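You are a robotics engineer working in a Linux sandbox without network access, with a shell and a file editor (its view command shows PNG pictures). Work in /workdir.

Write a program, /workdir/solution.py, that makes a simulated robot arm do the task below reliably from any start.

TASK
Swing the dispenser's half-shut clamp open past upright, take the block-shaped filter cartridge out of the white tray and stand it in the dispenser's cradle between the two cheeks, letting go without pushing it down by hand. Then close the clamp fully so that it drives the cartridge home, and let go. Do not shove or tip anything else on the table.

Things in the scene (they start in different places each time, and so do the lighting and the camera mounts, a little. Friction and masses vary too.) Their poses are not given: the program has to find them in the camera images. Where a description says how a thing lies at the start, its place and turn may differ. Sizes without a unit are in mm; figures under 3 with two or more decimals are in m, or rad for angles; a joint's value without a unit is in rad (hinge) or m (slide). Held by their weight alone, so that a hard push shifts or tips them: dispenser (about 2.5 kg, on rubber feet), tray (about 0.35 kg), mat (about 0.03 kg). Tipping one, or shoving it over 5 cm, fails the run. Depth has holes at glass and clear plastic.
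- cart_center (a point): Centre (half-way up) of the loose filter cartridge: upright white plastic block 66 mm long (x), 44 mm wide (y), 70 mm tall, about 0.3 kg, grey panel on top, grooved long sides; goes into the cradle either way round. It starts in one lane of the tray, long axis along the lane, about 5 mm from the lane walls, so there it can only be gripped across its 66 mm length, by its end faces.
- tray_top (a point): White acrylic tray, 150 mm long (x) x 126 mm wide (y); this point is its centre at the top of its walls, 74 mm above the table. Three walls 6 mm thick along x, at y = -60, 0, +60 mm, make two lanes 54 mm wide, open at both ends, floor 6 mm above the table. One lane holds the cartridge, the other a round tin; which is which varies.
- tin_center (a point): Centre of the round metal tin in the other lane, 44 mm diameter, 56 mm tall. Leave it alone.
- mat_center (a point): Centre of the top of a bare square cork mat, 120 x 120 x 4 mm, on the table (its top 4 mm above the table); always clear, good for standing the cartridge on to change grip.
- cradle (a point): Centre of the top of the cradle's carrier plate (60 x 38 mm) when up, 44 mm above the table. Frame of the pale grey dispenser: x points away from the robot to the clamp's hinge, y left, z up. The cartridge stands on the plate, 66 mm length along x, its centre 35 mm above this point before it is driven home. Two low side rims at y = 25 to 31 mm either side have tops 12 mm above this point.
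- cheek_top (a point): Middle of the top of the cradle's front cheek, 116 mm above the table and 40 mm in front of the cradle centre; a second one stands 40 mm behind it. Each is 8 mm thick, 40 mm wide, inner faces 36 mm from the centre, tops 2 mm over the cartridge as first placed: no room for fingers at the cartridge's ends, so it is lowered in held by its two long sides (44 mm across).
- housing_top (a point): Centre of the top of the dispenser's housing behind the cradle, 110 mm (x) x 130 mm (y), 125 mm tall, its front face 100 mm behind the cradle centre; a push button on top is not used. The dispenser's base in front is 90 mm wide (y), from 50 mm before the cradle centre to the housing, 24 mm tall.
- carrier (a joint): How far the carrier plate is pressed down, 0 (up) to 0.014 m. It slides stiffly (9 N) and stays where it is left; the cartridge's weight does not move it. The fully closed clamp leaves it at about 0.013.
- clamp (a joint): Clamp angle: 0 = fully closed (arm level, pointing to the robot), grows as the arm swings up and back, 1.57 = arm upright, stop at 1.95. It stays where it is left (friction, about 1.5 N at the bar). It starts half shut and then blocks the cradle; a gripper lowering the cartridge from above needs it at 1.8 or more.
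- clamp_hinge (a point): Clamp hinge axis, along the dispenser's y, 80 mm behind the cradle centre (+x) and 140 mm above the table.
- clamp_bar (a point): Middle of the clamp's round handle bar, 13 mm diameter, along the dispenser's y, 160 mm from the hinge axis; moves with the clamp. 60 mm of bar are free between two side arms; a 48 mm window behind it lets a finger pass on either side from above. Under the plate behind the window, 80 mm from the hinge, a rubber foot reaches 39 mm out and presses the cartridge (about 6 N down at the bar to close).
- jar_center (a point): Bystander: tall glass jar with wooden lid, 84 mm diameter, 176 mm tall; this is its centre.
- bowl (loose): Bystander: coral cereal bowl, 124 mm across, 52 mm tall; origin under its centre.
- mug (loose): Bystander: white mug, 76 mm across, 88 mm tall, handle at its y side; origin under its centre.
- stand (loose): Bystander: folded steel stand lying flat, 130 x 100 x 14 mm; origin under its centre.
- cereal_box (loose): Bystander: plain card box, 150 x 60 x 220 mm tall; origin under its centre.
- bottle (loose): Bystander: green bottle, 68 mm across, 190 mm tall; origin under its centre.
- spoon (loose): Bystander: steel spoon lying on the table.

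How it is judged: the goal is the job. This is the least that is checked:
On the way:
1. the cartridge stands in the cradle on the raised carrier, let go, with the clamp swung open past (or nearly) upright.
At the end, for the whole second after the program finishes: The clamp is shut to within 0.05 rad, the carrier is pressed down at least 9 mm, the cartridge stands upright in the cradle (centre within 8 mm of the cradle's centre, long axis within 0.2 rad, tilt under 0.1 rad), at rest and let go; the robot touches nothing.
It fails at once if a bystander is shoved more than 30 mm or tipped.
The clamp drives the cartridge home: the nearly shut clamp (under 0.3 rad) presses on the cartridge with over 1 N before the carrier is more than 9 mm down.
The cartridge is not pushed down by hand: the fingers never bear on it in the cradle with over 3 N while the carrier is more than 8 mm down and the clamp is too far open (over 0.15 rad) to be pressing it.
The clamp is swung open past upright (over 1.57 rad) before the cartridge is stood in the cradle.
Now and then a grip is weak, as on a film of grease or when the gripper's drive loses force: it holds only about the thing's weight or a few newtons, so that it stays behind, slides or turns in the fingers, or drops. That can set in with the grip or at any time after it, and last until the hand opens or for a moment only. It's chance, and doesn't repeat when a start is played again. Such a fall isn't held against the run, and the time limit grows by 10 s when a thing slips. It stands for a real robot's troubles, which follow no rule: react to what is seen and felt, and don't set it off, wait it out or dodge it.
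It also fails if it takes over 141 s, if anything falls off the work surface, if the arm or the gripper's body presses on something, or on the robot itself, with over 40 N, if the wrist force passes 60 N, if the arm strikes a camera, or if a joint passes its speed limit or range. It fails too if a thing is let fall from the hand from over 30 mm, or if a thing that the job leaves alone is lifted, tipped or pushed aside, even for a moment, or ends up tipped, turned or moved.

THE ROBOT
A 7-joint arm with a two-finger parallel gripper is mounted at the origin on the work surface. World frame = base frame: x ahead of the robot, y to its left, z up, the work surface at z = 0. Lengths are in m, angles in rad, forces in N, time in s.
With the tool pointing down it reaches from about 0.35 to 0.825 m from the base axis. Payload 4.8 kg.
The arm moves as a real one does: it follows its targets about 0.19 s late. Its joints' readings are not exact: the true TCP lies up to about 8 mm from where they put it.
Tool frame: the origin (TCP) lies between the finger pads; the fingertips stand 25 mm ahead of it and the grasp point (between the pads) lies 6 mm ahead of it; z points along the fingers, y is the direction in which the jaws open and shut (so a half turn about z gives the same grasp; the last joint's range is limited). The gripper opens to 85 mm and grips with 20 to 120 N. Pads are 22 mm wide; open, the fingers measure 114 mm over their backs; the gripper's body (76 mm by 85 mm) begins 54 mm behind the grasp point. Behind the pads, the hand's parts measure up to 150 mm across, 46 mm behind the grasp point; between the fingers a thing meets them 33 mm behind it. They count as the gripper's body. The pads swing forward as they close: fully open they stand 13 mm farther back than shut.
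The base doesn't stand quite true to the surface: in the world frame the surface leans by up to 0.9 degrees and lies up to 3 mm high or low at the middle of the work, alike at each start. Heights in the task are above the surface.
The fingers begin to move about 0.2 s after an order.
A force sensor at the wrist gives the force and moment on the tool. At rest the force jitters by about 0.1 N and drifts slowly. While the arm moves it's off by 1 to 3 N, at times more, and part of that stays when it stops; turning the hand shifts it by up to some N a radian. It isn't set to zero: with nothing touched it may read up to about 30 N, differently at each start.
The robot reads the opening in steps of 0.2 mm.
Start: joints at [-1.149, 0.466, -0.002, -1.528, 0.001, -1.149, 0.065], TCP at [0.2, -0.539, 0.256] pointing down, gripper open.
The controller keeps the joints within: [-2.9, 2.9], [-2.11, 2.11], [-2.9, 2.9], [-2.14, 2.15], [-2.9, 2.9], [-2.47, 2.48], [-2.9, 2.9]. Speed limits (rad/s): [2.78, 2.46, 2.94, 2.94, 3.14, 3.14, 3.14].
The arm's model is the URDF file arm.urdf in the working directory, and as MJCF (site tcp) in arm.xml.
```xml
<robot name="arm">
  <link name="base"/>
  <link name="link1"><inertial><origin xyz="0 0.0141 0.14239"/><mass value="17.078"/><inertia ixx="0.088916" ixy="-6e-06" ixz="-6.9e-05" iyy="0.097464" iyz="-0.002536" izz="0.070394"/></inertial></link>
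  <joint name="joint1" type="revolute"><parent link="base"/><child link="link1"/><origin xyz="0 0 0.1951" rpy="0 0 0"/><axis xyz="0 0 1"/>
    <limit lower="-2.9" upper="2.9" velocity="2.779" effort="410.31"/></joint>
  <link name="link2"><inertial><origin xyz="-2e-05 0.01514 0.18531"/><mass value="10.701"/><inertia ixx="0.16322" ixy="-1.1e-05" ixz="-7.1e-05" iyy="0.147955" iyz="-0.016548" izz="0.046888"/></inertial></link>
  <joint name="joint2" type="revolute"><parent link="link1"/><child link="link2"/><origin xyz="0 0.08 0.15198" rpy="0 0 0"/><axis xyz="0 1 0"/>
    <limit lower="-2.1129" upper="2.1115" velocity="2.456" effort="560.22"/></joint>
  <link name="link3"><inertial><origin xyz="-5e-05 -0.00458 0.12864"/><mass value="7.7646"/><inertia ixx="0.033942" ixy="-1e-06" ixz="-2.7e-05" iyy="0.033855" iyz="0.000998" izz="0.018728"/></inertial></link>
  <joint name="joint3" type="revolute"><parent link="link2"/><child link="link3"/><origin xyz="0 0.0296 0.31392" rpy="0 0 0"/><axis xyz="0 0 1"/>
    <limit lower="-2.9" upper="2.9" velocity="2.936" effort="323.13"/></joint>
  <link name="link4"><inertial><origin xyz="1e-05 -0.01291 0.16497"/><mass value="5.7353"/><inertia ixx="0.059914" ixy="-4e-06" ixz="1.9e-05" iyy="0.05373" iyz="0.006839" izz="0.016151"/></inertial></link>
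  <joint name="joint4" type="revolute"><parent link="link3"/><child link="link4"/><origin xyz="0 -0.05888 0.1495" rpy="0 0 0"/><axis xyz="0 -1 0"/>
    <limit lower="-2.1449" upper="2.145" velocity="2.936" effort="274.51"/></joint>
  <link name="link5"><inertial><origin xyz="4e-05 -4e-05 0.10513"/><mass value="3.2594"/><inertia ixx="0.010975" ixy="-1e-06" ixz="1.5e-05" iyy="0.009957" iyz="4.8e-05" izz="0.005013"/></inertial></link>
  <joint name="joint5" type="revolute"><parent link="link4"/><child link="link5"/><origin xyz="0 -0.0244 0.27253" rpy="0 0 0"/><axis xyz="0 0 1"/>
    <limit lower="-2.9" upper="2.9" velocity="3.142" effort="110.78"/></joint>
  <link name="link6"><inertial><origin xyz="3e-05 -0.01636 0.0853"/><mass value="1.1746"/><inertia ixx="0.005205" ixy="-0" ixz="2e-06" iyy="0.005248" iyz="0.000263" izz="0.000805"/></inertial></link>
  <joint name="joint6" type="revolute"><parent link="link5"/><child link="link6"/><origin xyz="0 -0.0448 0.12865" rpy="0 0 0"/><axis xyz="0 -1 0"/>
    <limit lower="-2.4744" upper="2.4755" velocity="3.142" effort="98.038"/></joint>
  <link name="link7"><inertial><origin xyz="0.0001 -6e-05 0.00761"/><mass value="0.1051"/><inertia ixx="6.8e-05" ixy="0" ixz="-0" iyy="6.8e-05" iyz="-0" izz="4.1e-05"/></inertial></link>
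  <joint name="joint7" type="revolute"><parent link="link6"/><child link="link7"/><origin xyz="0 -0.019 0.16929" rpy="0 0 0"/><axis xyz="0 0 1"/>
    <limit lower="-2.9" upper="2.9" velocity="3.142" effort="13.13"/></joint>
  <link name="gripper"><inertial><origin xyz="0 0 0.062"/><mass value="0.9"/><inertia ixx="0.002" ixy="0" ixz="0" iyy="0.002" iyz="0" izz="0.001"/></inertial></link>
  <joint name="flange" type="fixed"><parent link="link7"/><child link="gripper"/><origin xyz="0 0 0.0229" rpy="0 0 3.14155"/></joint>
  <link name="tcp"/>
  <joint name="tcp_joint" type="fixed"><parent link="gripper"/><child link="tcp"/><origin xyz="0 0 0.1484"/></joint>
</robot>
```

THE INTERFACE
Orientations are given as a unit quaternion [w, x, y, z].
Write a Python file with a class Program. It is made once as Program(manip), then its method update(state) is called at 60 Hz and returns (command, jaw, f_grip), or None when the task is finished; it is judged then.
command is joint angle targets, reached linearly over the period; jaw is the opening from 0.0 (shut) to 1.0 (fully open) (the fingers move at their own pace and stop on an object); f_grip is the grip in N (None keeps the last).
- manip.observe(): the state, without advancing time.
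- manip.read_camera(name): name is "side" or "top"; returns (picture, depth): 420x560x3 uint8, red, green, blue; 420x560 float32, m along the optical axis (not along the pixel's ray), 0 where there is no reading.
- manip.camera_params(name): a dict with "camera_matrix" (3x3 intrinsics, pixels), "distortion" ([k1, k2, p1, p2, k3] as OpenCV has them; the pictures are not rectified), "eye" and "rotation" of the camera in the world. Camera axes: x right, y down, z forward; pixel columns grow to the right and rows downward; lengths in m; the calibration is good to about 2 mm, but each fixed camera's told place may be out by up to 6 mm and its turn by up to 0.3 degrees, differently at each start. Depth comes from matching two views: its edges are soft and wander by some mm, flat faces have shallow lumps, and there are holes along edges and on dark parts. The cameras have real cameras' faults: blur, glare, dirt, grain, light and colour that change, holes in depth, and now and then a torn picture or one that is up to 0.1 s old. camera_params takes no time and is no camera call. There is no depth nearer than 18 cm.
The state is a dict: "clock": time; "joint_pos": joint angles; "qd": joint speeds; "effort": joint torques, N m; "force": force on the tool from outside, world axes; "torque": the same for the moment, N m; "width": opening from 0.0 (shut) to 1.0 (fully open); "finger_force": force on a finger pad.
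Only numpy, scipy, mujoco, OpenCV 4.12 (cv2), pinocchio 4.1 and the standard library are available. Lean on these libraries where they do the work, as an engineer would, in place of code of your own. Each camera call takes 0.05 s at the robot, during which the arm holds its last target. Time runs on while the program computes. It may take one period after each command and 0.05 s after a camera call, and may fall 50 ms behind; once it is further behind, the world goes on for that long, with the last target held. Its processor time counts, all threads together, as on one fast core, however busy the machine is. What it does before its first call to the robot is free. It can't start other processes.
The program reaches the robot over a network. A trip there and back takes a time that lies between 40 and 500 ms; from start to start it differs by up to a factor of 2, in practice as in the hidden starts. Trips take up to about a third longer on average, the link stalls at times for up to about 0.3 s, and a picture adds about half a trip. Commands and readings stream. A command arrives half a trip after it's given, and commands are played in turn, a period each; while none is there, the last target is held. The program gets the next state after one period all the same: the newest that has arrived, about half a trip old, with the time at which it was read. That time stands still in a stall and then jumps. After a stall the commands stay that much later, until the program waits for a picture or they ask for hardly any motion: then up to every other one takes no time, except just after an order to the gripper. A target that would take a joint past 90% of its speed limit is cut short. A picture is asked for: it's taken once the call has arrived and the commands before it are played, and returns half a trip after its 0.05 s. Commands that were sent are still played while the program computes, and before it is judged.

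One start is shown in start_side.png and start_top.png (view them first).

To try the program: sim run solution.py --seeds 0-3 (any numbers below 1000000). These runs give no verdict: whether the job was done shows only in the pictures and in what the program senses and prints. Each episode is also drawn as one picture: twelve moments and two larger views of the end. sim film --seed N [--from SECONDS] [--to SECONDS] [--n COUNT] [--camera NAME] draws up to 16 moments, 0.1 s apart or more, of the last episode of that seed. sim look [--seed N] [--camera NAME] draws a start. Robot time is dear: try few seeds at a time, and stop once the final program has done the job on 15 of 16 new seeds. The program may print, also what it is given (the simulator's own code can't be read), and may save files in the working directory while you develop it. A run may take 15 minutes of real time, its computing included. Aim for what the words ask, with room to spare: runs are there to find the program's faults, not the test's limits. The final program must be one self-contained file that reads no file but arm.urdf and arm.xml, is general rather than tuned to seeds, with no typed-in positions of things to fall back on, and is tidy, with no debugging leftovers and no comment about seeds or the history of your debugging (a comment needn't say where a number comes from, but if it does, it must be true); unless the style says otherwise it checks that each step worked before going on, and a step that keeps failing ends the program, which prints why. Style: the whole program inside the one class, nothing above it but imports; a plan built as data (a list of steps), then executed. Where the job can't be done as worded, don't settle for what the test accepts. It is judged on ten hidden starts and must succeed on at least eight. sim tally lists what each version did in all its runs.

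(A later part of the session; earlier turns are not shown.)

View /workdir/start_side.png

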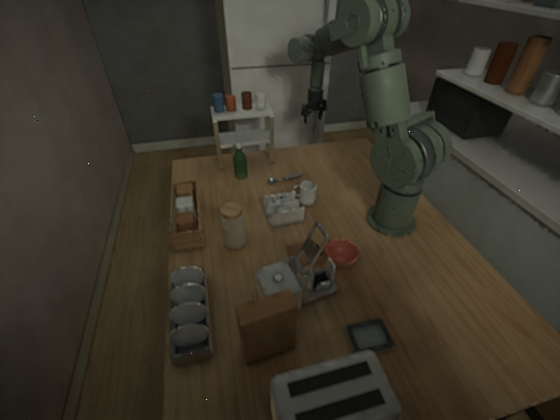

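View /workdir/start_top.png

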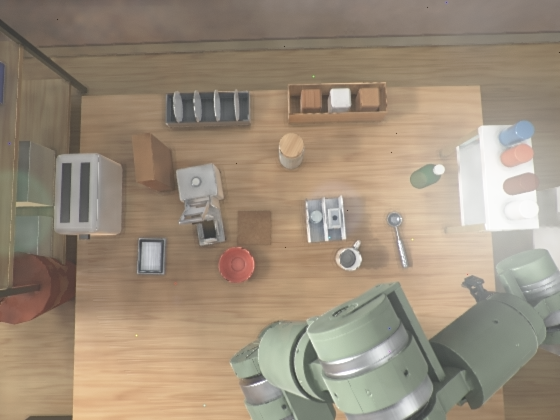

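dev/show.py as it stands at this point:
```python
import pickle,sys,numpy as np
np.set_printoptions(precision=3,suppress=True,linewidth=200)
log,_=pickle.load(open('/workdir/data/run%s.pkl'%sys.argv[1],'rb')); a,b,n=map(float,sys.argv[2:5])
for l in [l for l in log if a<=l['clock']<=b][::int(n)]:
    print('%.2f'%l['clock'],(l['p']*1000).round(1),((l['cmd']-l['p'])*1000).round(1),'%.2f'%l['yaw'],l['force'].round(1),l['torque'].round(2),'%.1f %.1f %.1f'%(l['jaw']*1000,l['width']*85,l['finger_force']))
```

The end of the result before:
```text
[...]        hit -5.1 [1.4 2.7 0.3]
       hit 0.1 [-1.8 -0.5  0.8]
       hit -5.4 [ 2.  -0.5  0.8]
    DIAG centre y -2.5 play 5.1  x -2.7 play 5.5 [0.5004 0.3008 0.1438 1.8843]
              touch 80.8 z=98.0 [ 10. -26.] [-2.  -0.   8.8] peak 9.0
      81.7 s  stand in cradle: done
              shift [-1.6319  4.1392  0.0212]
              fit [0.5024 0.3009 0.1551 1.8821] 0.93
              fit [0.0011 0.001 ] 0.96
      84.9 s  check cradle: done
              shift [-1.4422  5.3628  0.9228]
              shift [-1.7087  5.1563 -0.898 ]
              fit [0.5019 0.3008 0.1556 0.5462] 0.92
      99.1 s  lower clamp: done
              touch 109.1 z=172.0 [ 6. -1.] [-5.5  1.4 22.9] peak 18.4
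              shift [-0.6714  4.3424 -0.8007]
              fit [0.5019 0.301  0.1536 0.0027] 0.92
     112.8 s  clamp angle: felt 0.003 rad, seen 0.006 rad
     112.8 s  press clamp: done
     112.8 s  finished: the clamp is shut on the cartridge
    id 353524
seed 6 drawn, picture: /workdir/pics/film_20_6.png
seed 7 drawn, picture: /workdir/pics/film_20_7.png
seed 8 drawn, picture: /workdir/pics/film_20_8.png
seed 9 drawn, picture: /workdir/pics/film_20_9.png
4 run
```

```bash
cd /workdir; python dev/show.py 375022 27.5 38 20 | cut -c1-120;python dev/show.py 375022 38 39.6 3 | cut -c1-120; python dev/show.py 375022 43.5 83 45 | cut -c1-120; sim film --seed 8 --from 27 --to 84 --n 16
```

```text
27.50 [475.9 181.7  59.6] [0.1 0.3 0.4] -2.04 [-1.1  2.5  8.5] [ 0.06 -0.13  0.05] 0.0 85.0 0.0
27.83 [475.9 181.7  59.6] [0.1 0.3 0.4] -2.04 [-1.2  2.5  8.5] [ 0.07 -0.14  0.05] 0.0 85.0 0.0
28.17 [476.  181.7  59.7] [-0.1  0.3  0.3] -2.04 [-0.6  1.5 30.6] [-0.03 -0.1   0.05] 0.0 65.8 24.5
28.50 [476.  181.7  59.7] [-0.1  0.3  1.3] -2.04 [-0.8  1.5 30.7] [-0.01 -0.07  0.04] 0.0 65.8 24.5
28.83 [476.  181.7  59.7] [-0.1  0.3  7.2] -2.04 [-0.7  1.6 30.8] [-0.04 -0.08  0.05] 0.0 65.8 24.5
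29.17 [475.9 181.8  61.6] [ 0.   0.3 17.5] -2.04 [-1.2  2.6  5.3] [ 0.06 -0.13  0.04] 0.0 65.6 28.4
29.50 [473.6 180.8  73.1] [ 2.4  1.2 22.9] -2.04 [-1.5  2.   5.2] [ 0.07 -0.15  0.05] 0.0 65.6 28.4
29.83 [475.1 181.8  89. ] [ 0.9  0.3 25.1] -2.04 [-1.2  2.   5.5] [ 0.07 -0.14  0.03] 0.0 65.6 28.4
30.17 [475.7 182.3 107.5] [ 0.3 -0.3 22. ] -2.04 [-1.3  2.3  5.8] [ 0.06 -0.1   0.04] 0.0 65.6 28.4
30.50 [475.8 182.4 124.1] [ 0.2 -0.4 15.1] -2.04 [-1.5  2.4  5.3] [ 0.06 -0.13  0.05] 0.0 65.6 28.4
30.83 [476.  182.3 136.2] [ 0.  -0.3  6.6] -2.04 [-1.4  2.6  5.2] [ 0.08 -0.13  0.04] 0.0 65.6 28.4
31.17 [475.9 182.3 141.8] [ 0.5 -1.7  1.2] -2.04 [-1.2  2.4  5.4] [ 0.09 -0.13  0.05] 0.0 65.6 28.4
31.50 [475.8 182.3 142.8] [  9.3 -34.2   0.2] -2.04 [-1.2  2.4  5.5] [ 0.07 -0.13  0.05] 0.0 65.6 28.4
31.83 [482.2 166.1 144.1] [ 23.1 -93.6  -1.1] -2.04 [-1.5  3.9  5.3] [ 0.14 -0.12  0.05] 0.0 65.6 28.4
32.17 [499.9 104.1 145.6] [  26.6 -110.9   -2.6] -2.04 [-1.5  2.7  5.2] [ 0.11 -0.14  0.05] 0.0 65.6 28.4
32.50 [519.1  20.4 147.2] [ 18.  -67.2  -4.2] -2.04 [-1.4  2.7  5. ] [ 0.04 -0.12  0.05] 0.0 65.6 28.4
32.83 [534.  -37.5 145.5] [  4.  -12.5  -4.5] -2.04 [-1.   1.3  5.5] [ 0.   -0.13  0.04] 0.0 65.6 28.4
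33.17 [537.6 -49.  142.8] [  0.4  -1.  -34.6] -2.04 [-1.1  2.5  5.6] [ 0.07 -0.15  0.03] 0.0 65.3 31.6
33.50 [543.9 -49.7 127. ] [ -5.9  -0.3 -34. ] -2.04 [-0.8  2.2  5.9] [ 0.06 -0.21  0.06] 0.0 65.3 31.6
33.83 [536.  -50.1  91.6] [2.  0.1 1.4] -2.04 [-1.3  2.5  4.8] [ 0.07 -0.14  0.04] 0.0 65.3 31.6
34.17 [537.5 -50.1  91.6] [0.5 0.1 1.4] -2.04 [-1.4  2.3  5.7] [ 0.07 -0.13  0.04] 0.0 65.3 31.6
34.50 [538.2 -50.1  93.3] [-0.2  0.1 -0.5] -2.04 [-1.4  2.6  5.7] [ 0.08 -0.13  0.05] 0.0 65.3 31.6
34.83 [538.1 -50.1  93.3] [-0.1  0.1 -2.5] -2.04 [-1.4  2.6  5.6] [ 0.08 -0.15  0.05] 0.0 65.3 31.6
35.17 [539.1 -50.1  93.3] [-1.1  0.1 -5.5] -2.04 [-1.4  2.6  5.5] [ 0.05 -0.13  0.05] 0.0 65.3 31.6
35.50 [538.8 -50.1  90.8] [-0.8  0.1 -6.1] -2.04 [-1.1  2.5  5.7] [ 0.07 -0.13  0.05] 0.0 65.3 31.6
35.83 [537.9 -50.1  85.6] [ 0.1  0.1 -3.8] -2.04 [-1.   2.3  5.5] [ 0.07 -0.12  0.04] 0.0 65.3 31.6
36.17 [538.2 -50.1  83.1] [-0.2  0.1 -4.4] -2.04 [-1.2  2.4  5.6] [ 0.07 -0.13  0.04] 0.0 65.3 31.6
36.50 [537.6 -50.1  79.7] [ 0.4  0.1 -3.9] -2.04 [-1.4  2.3  5.3] [ 0.07 -0.11  0.05] 0.0 65.3 31.6
36.83 [538.3 -50.1  77. ] [-0.3  0.1 -4.3] -2.04 [-1.4  2.4  5.6] [ 0.08 -0.15  0.04] 0.0 65.3 31.6
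37.17 [537.6 -50.1  73.7] [ 0.4  0.1 -4. ] -2.04 [-1.3  2.2  5.6] [ 0.08 -0.13  0.06] 0.0 65.3 31.6
37.50 [538.3 -50.1  71. ] [-0.3  0.1 -4.3] -2.04 [-1.5  2.2  5.7] [ 0.06 -0.13  0.03] 0.0 65.3 31.6
37.83 [537.7 -50.1  67.7] [ 0.3  0.1 -4. ] -2.04 [-1.4  2.4  5.6] [ 0.07 -0.13  0.03] 0.0 65.3 31.6
38.00 [538.  -50.1  66.4] [ 0.   0.1 -4.1] -2.04 [-1.2  2.4  5.8] [ 0.08 -0.13  0.04] 0.0 65.3 31.6
38.05 [538.1 -50.2  66. ] [-0.1  0.2 -4.2] -2.04 [-1.1  2.6  5.6] [ 0.09 -0.13  0.05] 0.0 65.3 31.6
38.10 [538.2 -50.1  65.6] [-0.2  0.1 -4.2] -2.04 [-1.1  2.5  5.7] [ 0.07 -0.13  0.04] 0.0 65.3 31.6
38.15 [538.3 -50.2  65.2] [-0.3  0.2 -4.3] -2.04 [-1.1  2.3  5.8] [ 0.05 -0.14  0.05] 0.0 65.3 31.6
38.20 [538.4 -50.2  64.8] [-0.4  0.2 -3.9] -2.04 [-1.1  2.2  5.5] [ 0.06 -0.13  0.06] 0.0 65.3 31.6
38.25 [538.5 -50.2  64.3] [-0.5  0.2 -3.4] -2.04 [-1.3  2.4  5.7] [ 0.06 -0.14  0.05] 0.0 65.3 31.6
38.30 [538.5 -50.2  63.9] [-0.5  0.2 -3. ] -2.04 [-1.4  2.4  6. ] [ 0.08 -0.15  0.06] 0.0 65.3 31.6
38.35 [538.1 -50.2  63.3] [-0.1  0.2 -2.4] -2.04 [-1.2  2.6  6. ] [ 0.08 -0.14  0.07] 0.0 65.3 31.6
38.40 [538.1 -50.1  62.9] [-0.1  0.1  2.1] -2.04 [-0.7  8.  36.7] [ 1.2   0.52 -0.04] 0.0 65.3 35.2
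38.45 [538.1 -50.1  62.8] [-0.1  0.1  2.2] -2.04 [-0.7 10.6 50.5] [ 1.68  0.74 -0.08] 0.0 65.3 36.8
38.50 [538.1 -50.1  62.8] [-0.1  0.1  2.2] -2.04 [-4.1 12.1 52.7] [ 2.02  1.58 -0.1 ] 0.0 65.3 37.2
38.55 [538.2 -50.1  62.8] [-0.2  0.1  2.2] -2.04 [-5.4 12.4 53.2] [ 2.09  1.84 -0.08] 0.0 65.3 37.2
38.60 [538.2 -50.1  62.8] [-0.2  0.1  2.2] -2.04 [-5.2 12.3 53.2] [ 2.1   1.84 -0.09] 0.0 65.3 37.2
38.65 [538.2 -50.1  62.8] [-0.2  0.1  2.1] -2.04 [-5.2 12.4 53.2] [ 2.09  1.84 -0.1 ] 0.0 65.3 37.2
38.70 [538.2 -50.1  62.8] [-0.2  0.1  1.8] -2.04 [-5.3 12.3 53.2] [ 2.09  1.85 -0.09] 0.0 65.3 37.2
38.75 [538.2 -50.1  62.8] [-0.2  0.1  1.5] -2.04 [-5.2 12.4 53.1] [ 2.09  1.83 -0.1 ] 0.0 65.3 37.2
38.80 [538.2 -50.1  62.8] [-0.2  0.1  1.2] -2.04 [-5.3 12.3 53.2] [ 2.09  1.82 -0.09] 0.0 65.3 37.2
38.85 [538.2 -50.1  62.8] [-0.2  0.1  0.9] -2.04 [-5.4 12.4 53.2] [ 2.1   1.84 -0.11] 0.0 65.3 37.2
38.90 [538.2 -50.1  62.8] [-0.2  0.1  0.7] -2.04 [-5.3 12.4 53.2] [ 2.1   1.83 -0.09] 0.0 65.3 37.2
38.95 [538.2 -50.1  62.8] [-0.2  0.1  0.7] -2.04 [-5.3 12.3 53.2] [ 2.07  1.83 -0.1 ] 0.0 65.3 37.2
39.00 [538.2 -50.1  62.8] [-0.2  0.1  0.7] -2.04 [-5.3 12.4 53.2] [ 2.1   1.83 -0.1 ] 0.0 65.3 37.2
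39.05 [538.2 -50.1  62.8] [-0.2  0.1  0.7] -2.04 [-5.3 12.3 53.3] [ 2.1   1.83 -0.1 ] 0.0 65.3 37.2
39.10 [538.2 -50.1  62.8] [-0.2  0.1  0.7] -2.04 [-5.3 12.3 53.2] [ 2.1   1.83 -0.12] 0.0 65.3 37.2
39.15 [538.2 -50.1  62.8] [-0.2  0.1  0.7] -2.04 [-5.3 12.4 53.2] [ 2.11  1.83 -0.1 ] 0.0 65.3 37.2
39.20 [538.2 -50.1  62.8] [-0.2  0.1  0.7] -2.04 [-5.3 12.4 53.2] [ 2.1   1.84 -0.1 ] 0.0 65.3 37.2
39.25 [538.2 -50.1  62.8] [-0.2  0.1  0.7] -2.04 [-5.3 12.3 53.2] [ 2.12  1.84 -0.09] 85.0 65.3 37.2
39.30 [538.2 -50.1  62.8] [-0.2  0.1  0.7] -2.04 [-5.3 12.3 53.2] [ 2.1   1.84 -0.11] 85.0 65.3 37.2
39.35 [538.2 -50.1  62.8] [-0.2  0.1  0.7] -2.04 [-5.3 12.3 53.2] [ 2.11  1.82 -0.08] 85.0 65.3 37.2
39.40 [538.2 -50.1  62.8] [-0.2  0.1  0.7] -2.04 [-5.2 12.4 53.3] [ 2.09  1.81 -0.1 ] 85.0 65.3 37.2
39.45 [538.2 -50.1  62.8] [-0.2  0.1  0.7] -2.04 [-5.3 12.4 53.2] [ 2.09  1.83 -0.1 ] 85.0 65.3 37.2
39.50 [538.2 -50.1  62.8] [-0.2  0.1  0.7] -2.04 [-5.3 12.3 53.2] [ 2.09  1.83 -0.11] 85.0 65.3 37.2
39.55 [538.2 -50.1  62.8] [-0.2  0.1  0.7] -2.04 [-5.3 12.4 53.2] [ 2.1   1.83 -0.1 ] 85.0 65.3 37.2
39.60 [538.2 -50.1  62.8] [-0.2  0.1  0.7] -2.04 [-5.2 12.4 53.2] [ 2.09  1.82 -0.1 ] 85.0 65.3 37.2
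43.50 [537.8 -49.8  68.9] [ 0.2 -0.2 -5.9] -0.47 [ 1.5 -0.1  8.1] [ 0.12  0.07 -0.02] 85.0 85.0 0.0
44.25 [538.2 -49.9  63.3] [-0.2 -0.1 -0.3] -0.47 [1.8 0.2 8.6] [ 0.13  0.07 -0.04] 0.0 85.0 0.0
45.00 [538.3 -49.9  63.4] [-0.3 -0.1  2.8] -0.47 [ 3.6  4.1 22.3] [ 0.89 -0.24 -0.05] 0.0 43.6 25.7
45.75 [531.3 -49.7  95. ] [ 6.7 -0.3 92.8] -0.47 [1.7 0.2 4.9] [ 0.12  0.08 -0.03] 0.0 43.6 25.9
46.50 [537.9 -50.1 208.4] [-14.1 -14.7   1.6] -0.42 [1.9 0.3 5.5] [ 0.12  0.04 -0.03] 0.0 43.6 25.9
47.25 [ 491.  -100.8  211.9] [-38.8 -38.6  -1.9] -0.17 [ 2.  -0.1  5.1] [ 0.11  0.1  -0.04] 0.0 43.6 25.9
48.00 [ 451.4 -144.3  210.8] [ 10.4 -61.3  -0.8] 0.06 [2.9 0.7 5.7] [ 0.15  0.08 -0.03] 0.0 43.6 25.9
48.75 [ 462.6 -227.1  208.2] [ 2.8 -2.6  1.8] 0.14 [3.  1.  5.4] [ 0.04  0.15 -0.03] 0.0 43.6 25.9
50.42 [ 466.1 -229.8  211.7] [ 0.3  0.4 -7.9] 0.14 [3.  1.  5.6] [ 0.08  0.13 -0.04] 0.0 43.4 34.1
51.17 [ 465.7 -229.5  189.3] [ 0.4  0.9 -4.1] 0.15 [3.  0.8 5. ] [ 0.07  0.15 -0.04] 0.0 43.4 34.1
51.92 [ 465.7 -229.4  185.1] [ 0.4  0.7 -0.8] 0.15 [3.3 1.  5.7] [ 0.08  0.13 -0.06] 0.0 43.4 34.1
52.67 [ 466.3 -228.7  184.1] [-0.2  0.1 -2.1] 0.15 [3.2 1.  5.8] [ 0.07  0.13 -0.04] 0.0 43.4 34.1
53.42 [ 466.1 -228.6  181.2] [-0.  -0.  -1.4] 0.15 [3.5 0.8 5.7] [ 0.06  0.13 -0.04] 0.0 43.4 34.1
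54.17 [ 466.1 -228.6  178.9] [-0.  -0.  -1.4] 0.15 [3.1 0.6 5.9] [ 0.06  0.14 -0.03] 0.0 43.4 34.1
54.92 [ 466.1 -228.6  176.6] [-0.  -0.  -2.4] 0.15 [3.  0.9 5.6] [ 0.05  0.14 -0.04] 0.0 43.4 34.1
55.67 [ 466.1 -228.6  170.5] [-0.  -0.1 -6.4] 0.15 [3.2 0.6 5.6] [ 0.06  0.14 -0.02] 0.0 43.4 34.1
56.42 [ 466.1 -228.5  160.1] [-0.1 -0.1 -6.4] 0.15 [2.9 0.7 5.9] [ 0.08  0.13 -0.04] 0.0 43.4 34.1
57.17 [ 466.1 -228.5  149.6] [-0.1 -0.2 -6.4] 0.15 [3.1 0.4 5.7] [ 0.06  0.12 -0.05] 0.0 43.4 34.1
57.92 [ 466.1 -228.4  139.1] [-0.1 -0.2 -6.4] 0.15 [3.1 0.5 5.6] [ 0.06  0.12 -0.03] 0.0 43.4 34.1
58.67 [ 466.2 -228.4  128.6] [-0.1 -0.3 -5.5] 0.15 [3.2 1.  5.4] [ 0.06  0.13 -0.05] 0.0 43.4 34.1
59.42 [ 466.5 -228.5  122.9] [-0.5 -0.2 -2.2] 0.15 [3.3 0.8 5.7] [ 0.07  0.13 -0.04] 0.0 43.4 34.1
60.17 [ 466.1 -228.9  119.7] [-0.1  0.2 -2. ] 0.15 [3.1 0.6 5.8] [ 0.07  0.14 -0.03] 0.0 43.4 34.1
60.92 [ 466.  -228.8  116.6] [-0.   0.2 -1.9] 0.15 [2.9 0.8 5.6] [ 0.07  0.12 -0.02] 0.0 43.4 34.1
61.67 [ 465.7 -228.7  114. ] [0.2 0.9 0.2] 0.15 [3.1 0.9 5.7] [ 0.07  0.13 -0.03] 0.0 43.4 34.1
62.42 [ 465.  -227.2  113.3] [0.6 1.6 1. ] 0.15 [3.  0.6 5.3] [ 0.07  0.12 -0.04] 0.0 43.4 34.1
63.17 [ 465.4 -224.9  114.3] [-0.2  1.6 -0.1] 0.15 [3.1 1.  5.8] [ 0.08  0.12 -0.05] 0.0 43.4 34.1
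63.92 [ 465.3 -224.2  114.4] [ 0.5 -3.3 -0.2] 0.15 [ 4.8 -6.7  4.3] [-1.67 -0.19 -0.19] 0.0 43.4 33.8
64.67 [ 465.  -224.8  114.4] [ 1.2 -4.9 -0.1] 0.15 [3.4 0.9 5.7] [ 0.08  0.13 -0.02] 0.0 43.4 34.0
65.42 [ 465.7 -230.4  114. ] [-0.1  4.6  0.2] 0.15 [3.5 8.7 7.4] [ 1.83  0.1  -0.17] 0.0 43.4 34.3
66.17 [ 465.7 -230.4  114. ] [0.1 3.2 0.2] 0.15 [4.6 7.4 7.3] [ 1.56 -0.18 -0.14] 0.0 43.4 34.3
66.92 [ 465.7 -230.4  114. ] [0.1 3.2 0.2] 0.15 [4.7 7.5 7.3] [ 1.54 -0.17 -0.12] 0.0 43.4 34.3
67.67 [ 465.7 -230.4  114. ] [1.1 3.4 0.2] 0.15 [4.6 7.4 7.4] [ 1.54 -0.19 -0.13] 0.0 43.4 34.3
68.42 [ 465.7 -230.4  114. ] [3.3 3.7 0.2] 0.15 [4.6 7.4 7.3] [ 1.54 -0.16 -0.11] 0.0 43.4 34.3
69.17 [ 468.4 -227.9  114.1] [-2.2  0.9  0.1] 0.15 [-5.1 -4.8  7.8] [-0.96  1.47 -0.3 ] 0.0 43.4 34.2
69.92 [ 468.3 -227.9  114.1] [-4.4  0.5  0.1] 0.15 [-5.2 -5.5  7.7] [-1.09  1.48 -0.36] 0.0 43.4 34.2
70.67 [ 463.6 -227.8  114.9] [-1.9  0.  -0.7] 0.15 [3.2 0.9 5.5] [ 0.07  0.13 -0.02] 0.0 43.4 34.1
71.42 [ 462.4 -228.1  114.4] [ 2.7  0.9 -0.2] 0.15 [12.1  3.7  2.2] [ 0.65 -1.69 -0.27] 0.0 43.4 33.6
72.17 [ 462.4 -228.1  114.4] [ 1.7  0.7 -0.2] 0.15 [11.8  3.1  2.3] [ 0.54 -1.65 -0.25] 0.0 43.4 33.6
72.92 [ 462.4 -228.1  114.4] [ 1.7  0.7 -0.2] 0.15 [11.8  3.1  2.3] [ 0.53 -1.65 -0.24] 0.0 43.4 33.6
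73.67 [ 462.4 -228.1  114.4] [ 1.7  0.7 -0.2] 0.15 [11.7  3.1  2.2] [ 0.53 -1.64 -0.23] 0.0 43.4 33.6
74.42 [ 462.4 -228.1  114.4] [ 1.7  0.7 -0.2] 0.15 [11.8  3.1  2.3] [ 0.54 -1.64 -0.22] 0.0 43.4 33.6
75.17 [ 462.4 -228.1  114.4] [ 1.7  0.7 -1. ] 0.15 [11.8  3.2  2.2] [ 0.54 -1.64 -0.22] 0.0 43.4 33.6
75.92 [ 462.5 -228.2  114.4] [1.6 0.8 2. ] 0.15 [7.8 4.2 4.1] [ 0.75 -0.85 -0.22] 0.0 43.4 33.8
76.67 [ 462.3 -227.9  112.9] [1.8 0.4 2. ] 0.15 [11.1 -0.   1.2] [-0.18 -1.64 -0.1 ] 0.0 43.4 33.5
77.42 [ 462.3 -227.9  112.9] [ 1.9 -1.1  1.5] 0.15 [11.  -0.1  1.2] [-0.18 -1.65 -0.09] 0.0 43.4 33.5
78.17 [ 462.3 -227.9  112.9] [ 1.9 -1.1  1.5] 0.15 [11.1 -0.1  1.2] [-0.2  -1.66 -0.1 ] 0.0 43.4 33.5
78.92 [ 462.3 -227.9  112.9] [ 1.9 -1.1  0.3] 0.15 [11.1 -0.   1.1] [-0.19 -1.64 -0.11] 0.0 43.4 33.5
79.67 [ 462.3 -227.8  112.1] [ 1.9 -1.1  2.4] 0.15 [15.4  1.1 12.6] [ 0.16 -2.32 -0.19] 0.0 43.4 34.9
80.42 [ 462.5 -227.9  112.1] [ 1.8 -1.1  1.3] 0.15 [8.1 3.1 6.1] [ 0.63 -0.96 -0.17] 0.0 43.4 34.3
81.17 [ 462.5 -227.9  112.1] [ 1.8 -1.1  1.3] 0.15 [8.  3.1 6.1] [ 0.63 -0.98 -0.19] 0.0 43.4 34.3
81.92 [ 462.5 -227.9  112.1] [ 1.8 -1.1  1.3] 0.15 [8.  3.2 6.1] [ 0.62 -0.97 -0.19] 85.0 43.4 34.3
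82.67 [ 464.4 -228.7  113.4] [-0.1 -0.2  3.3] 0.15 [3.3 0.8 8.4] [ 0.05  0.12 -0.04] 85.0 85.0 0.0
picture: /workdir/pics/part_1_8.png
```

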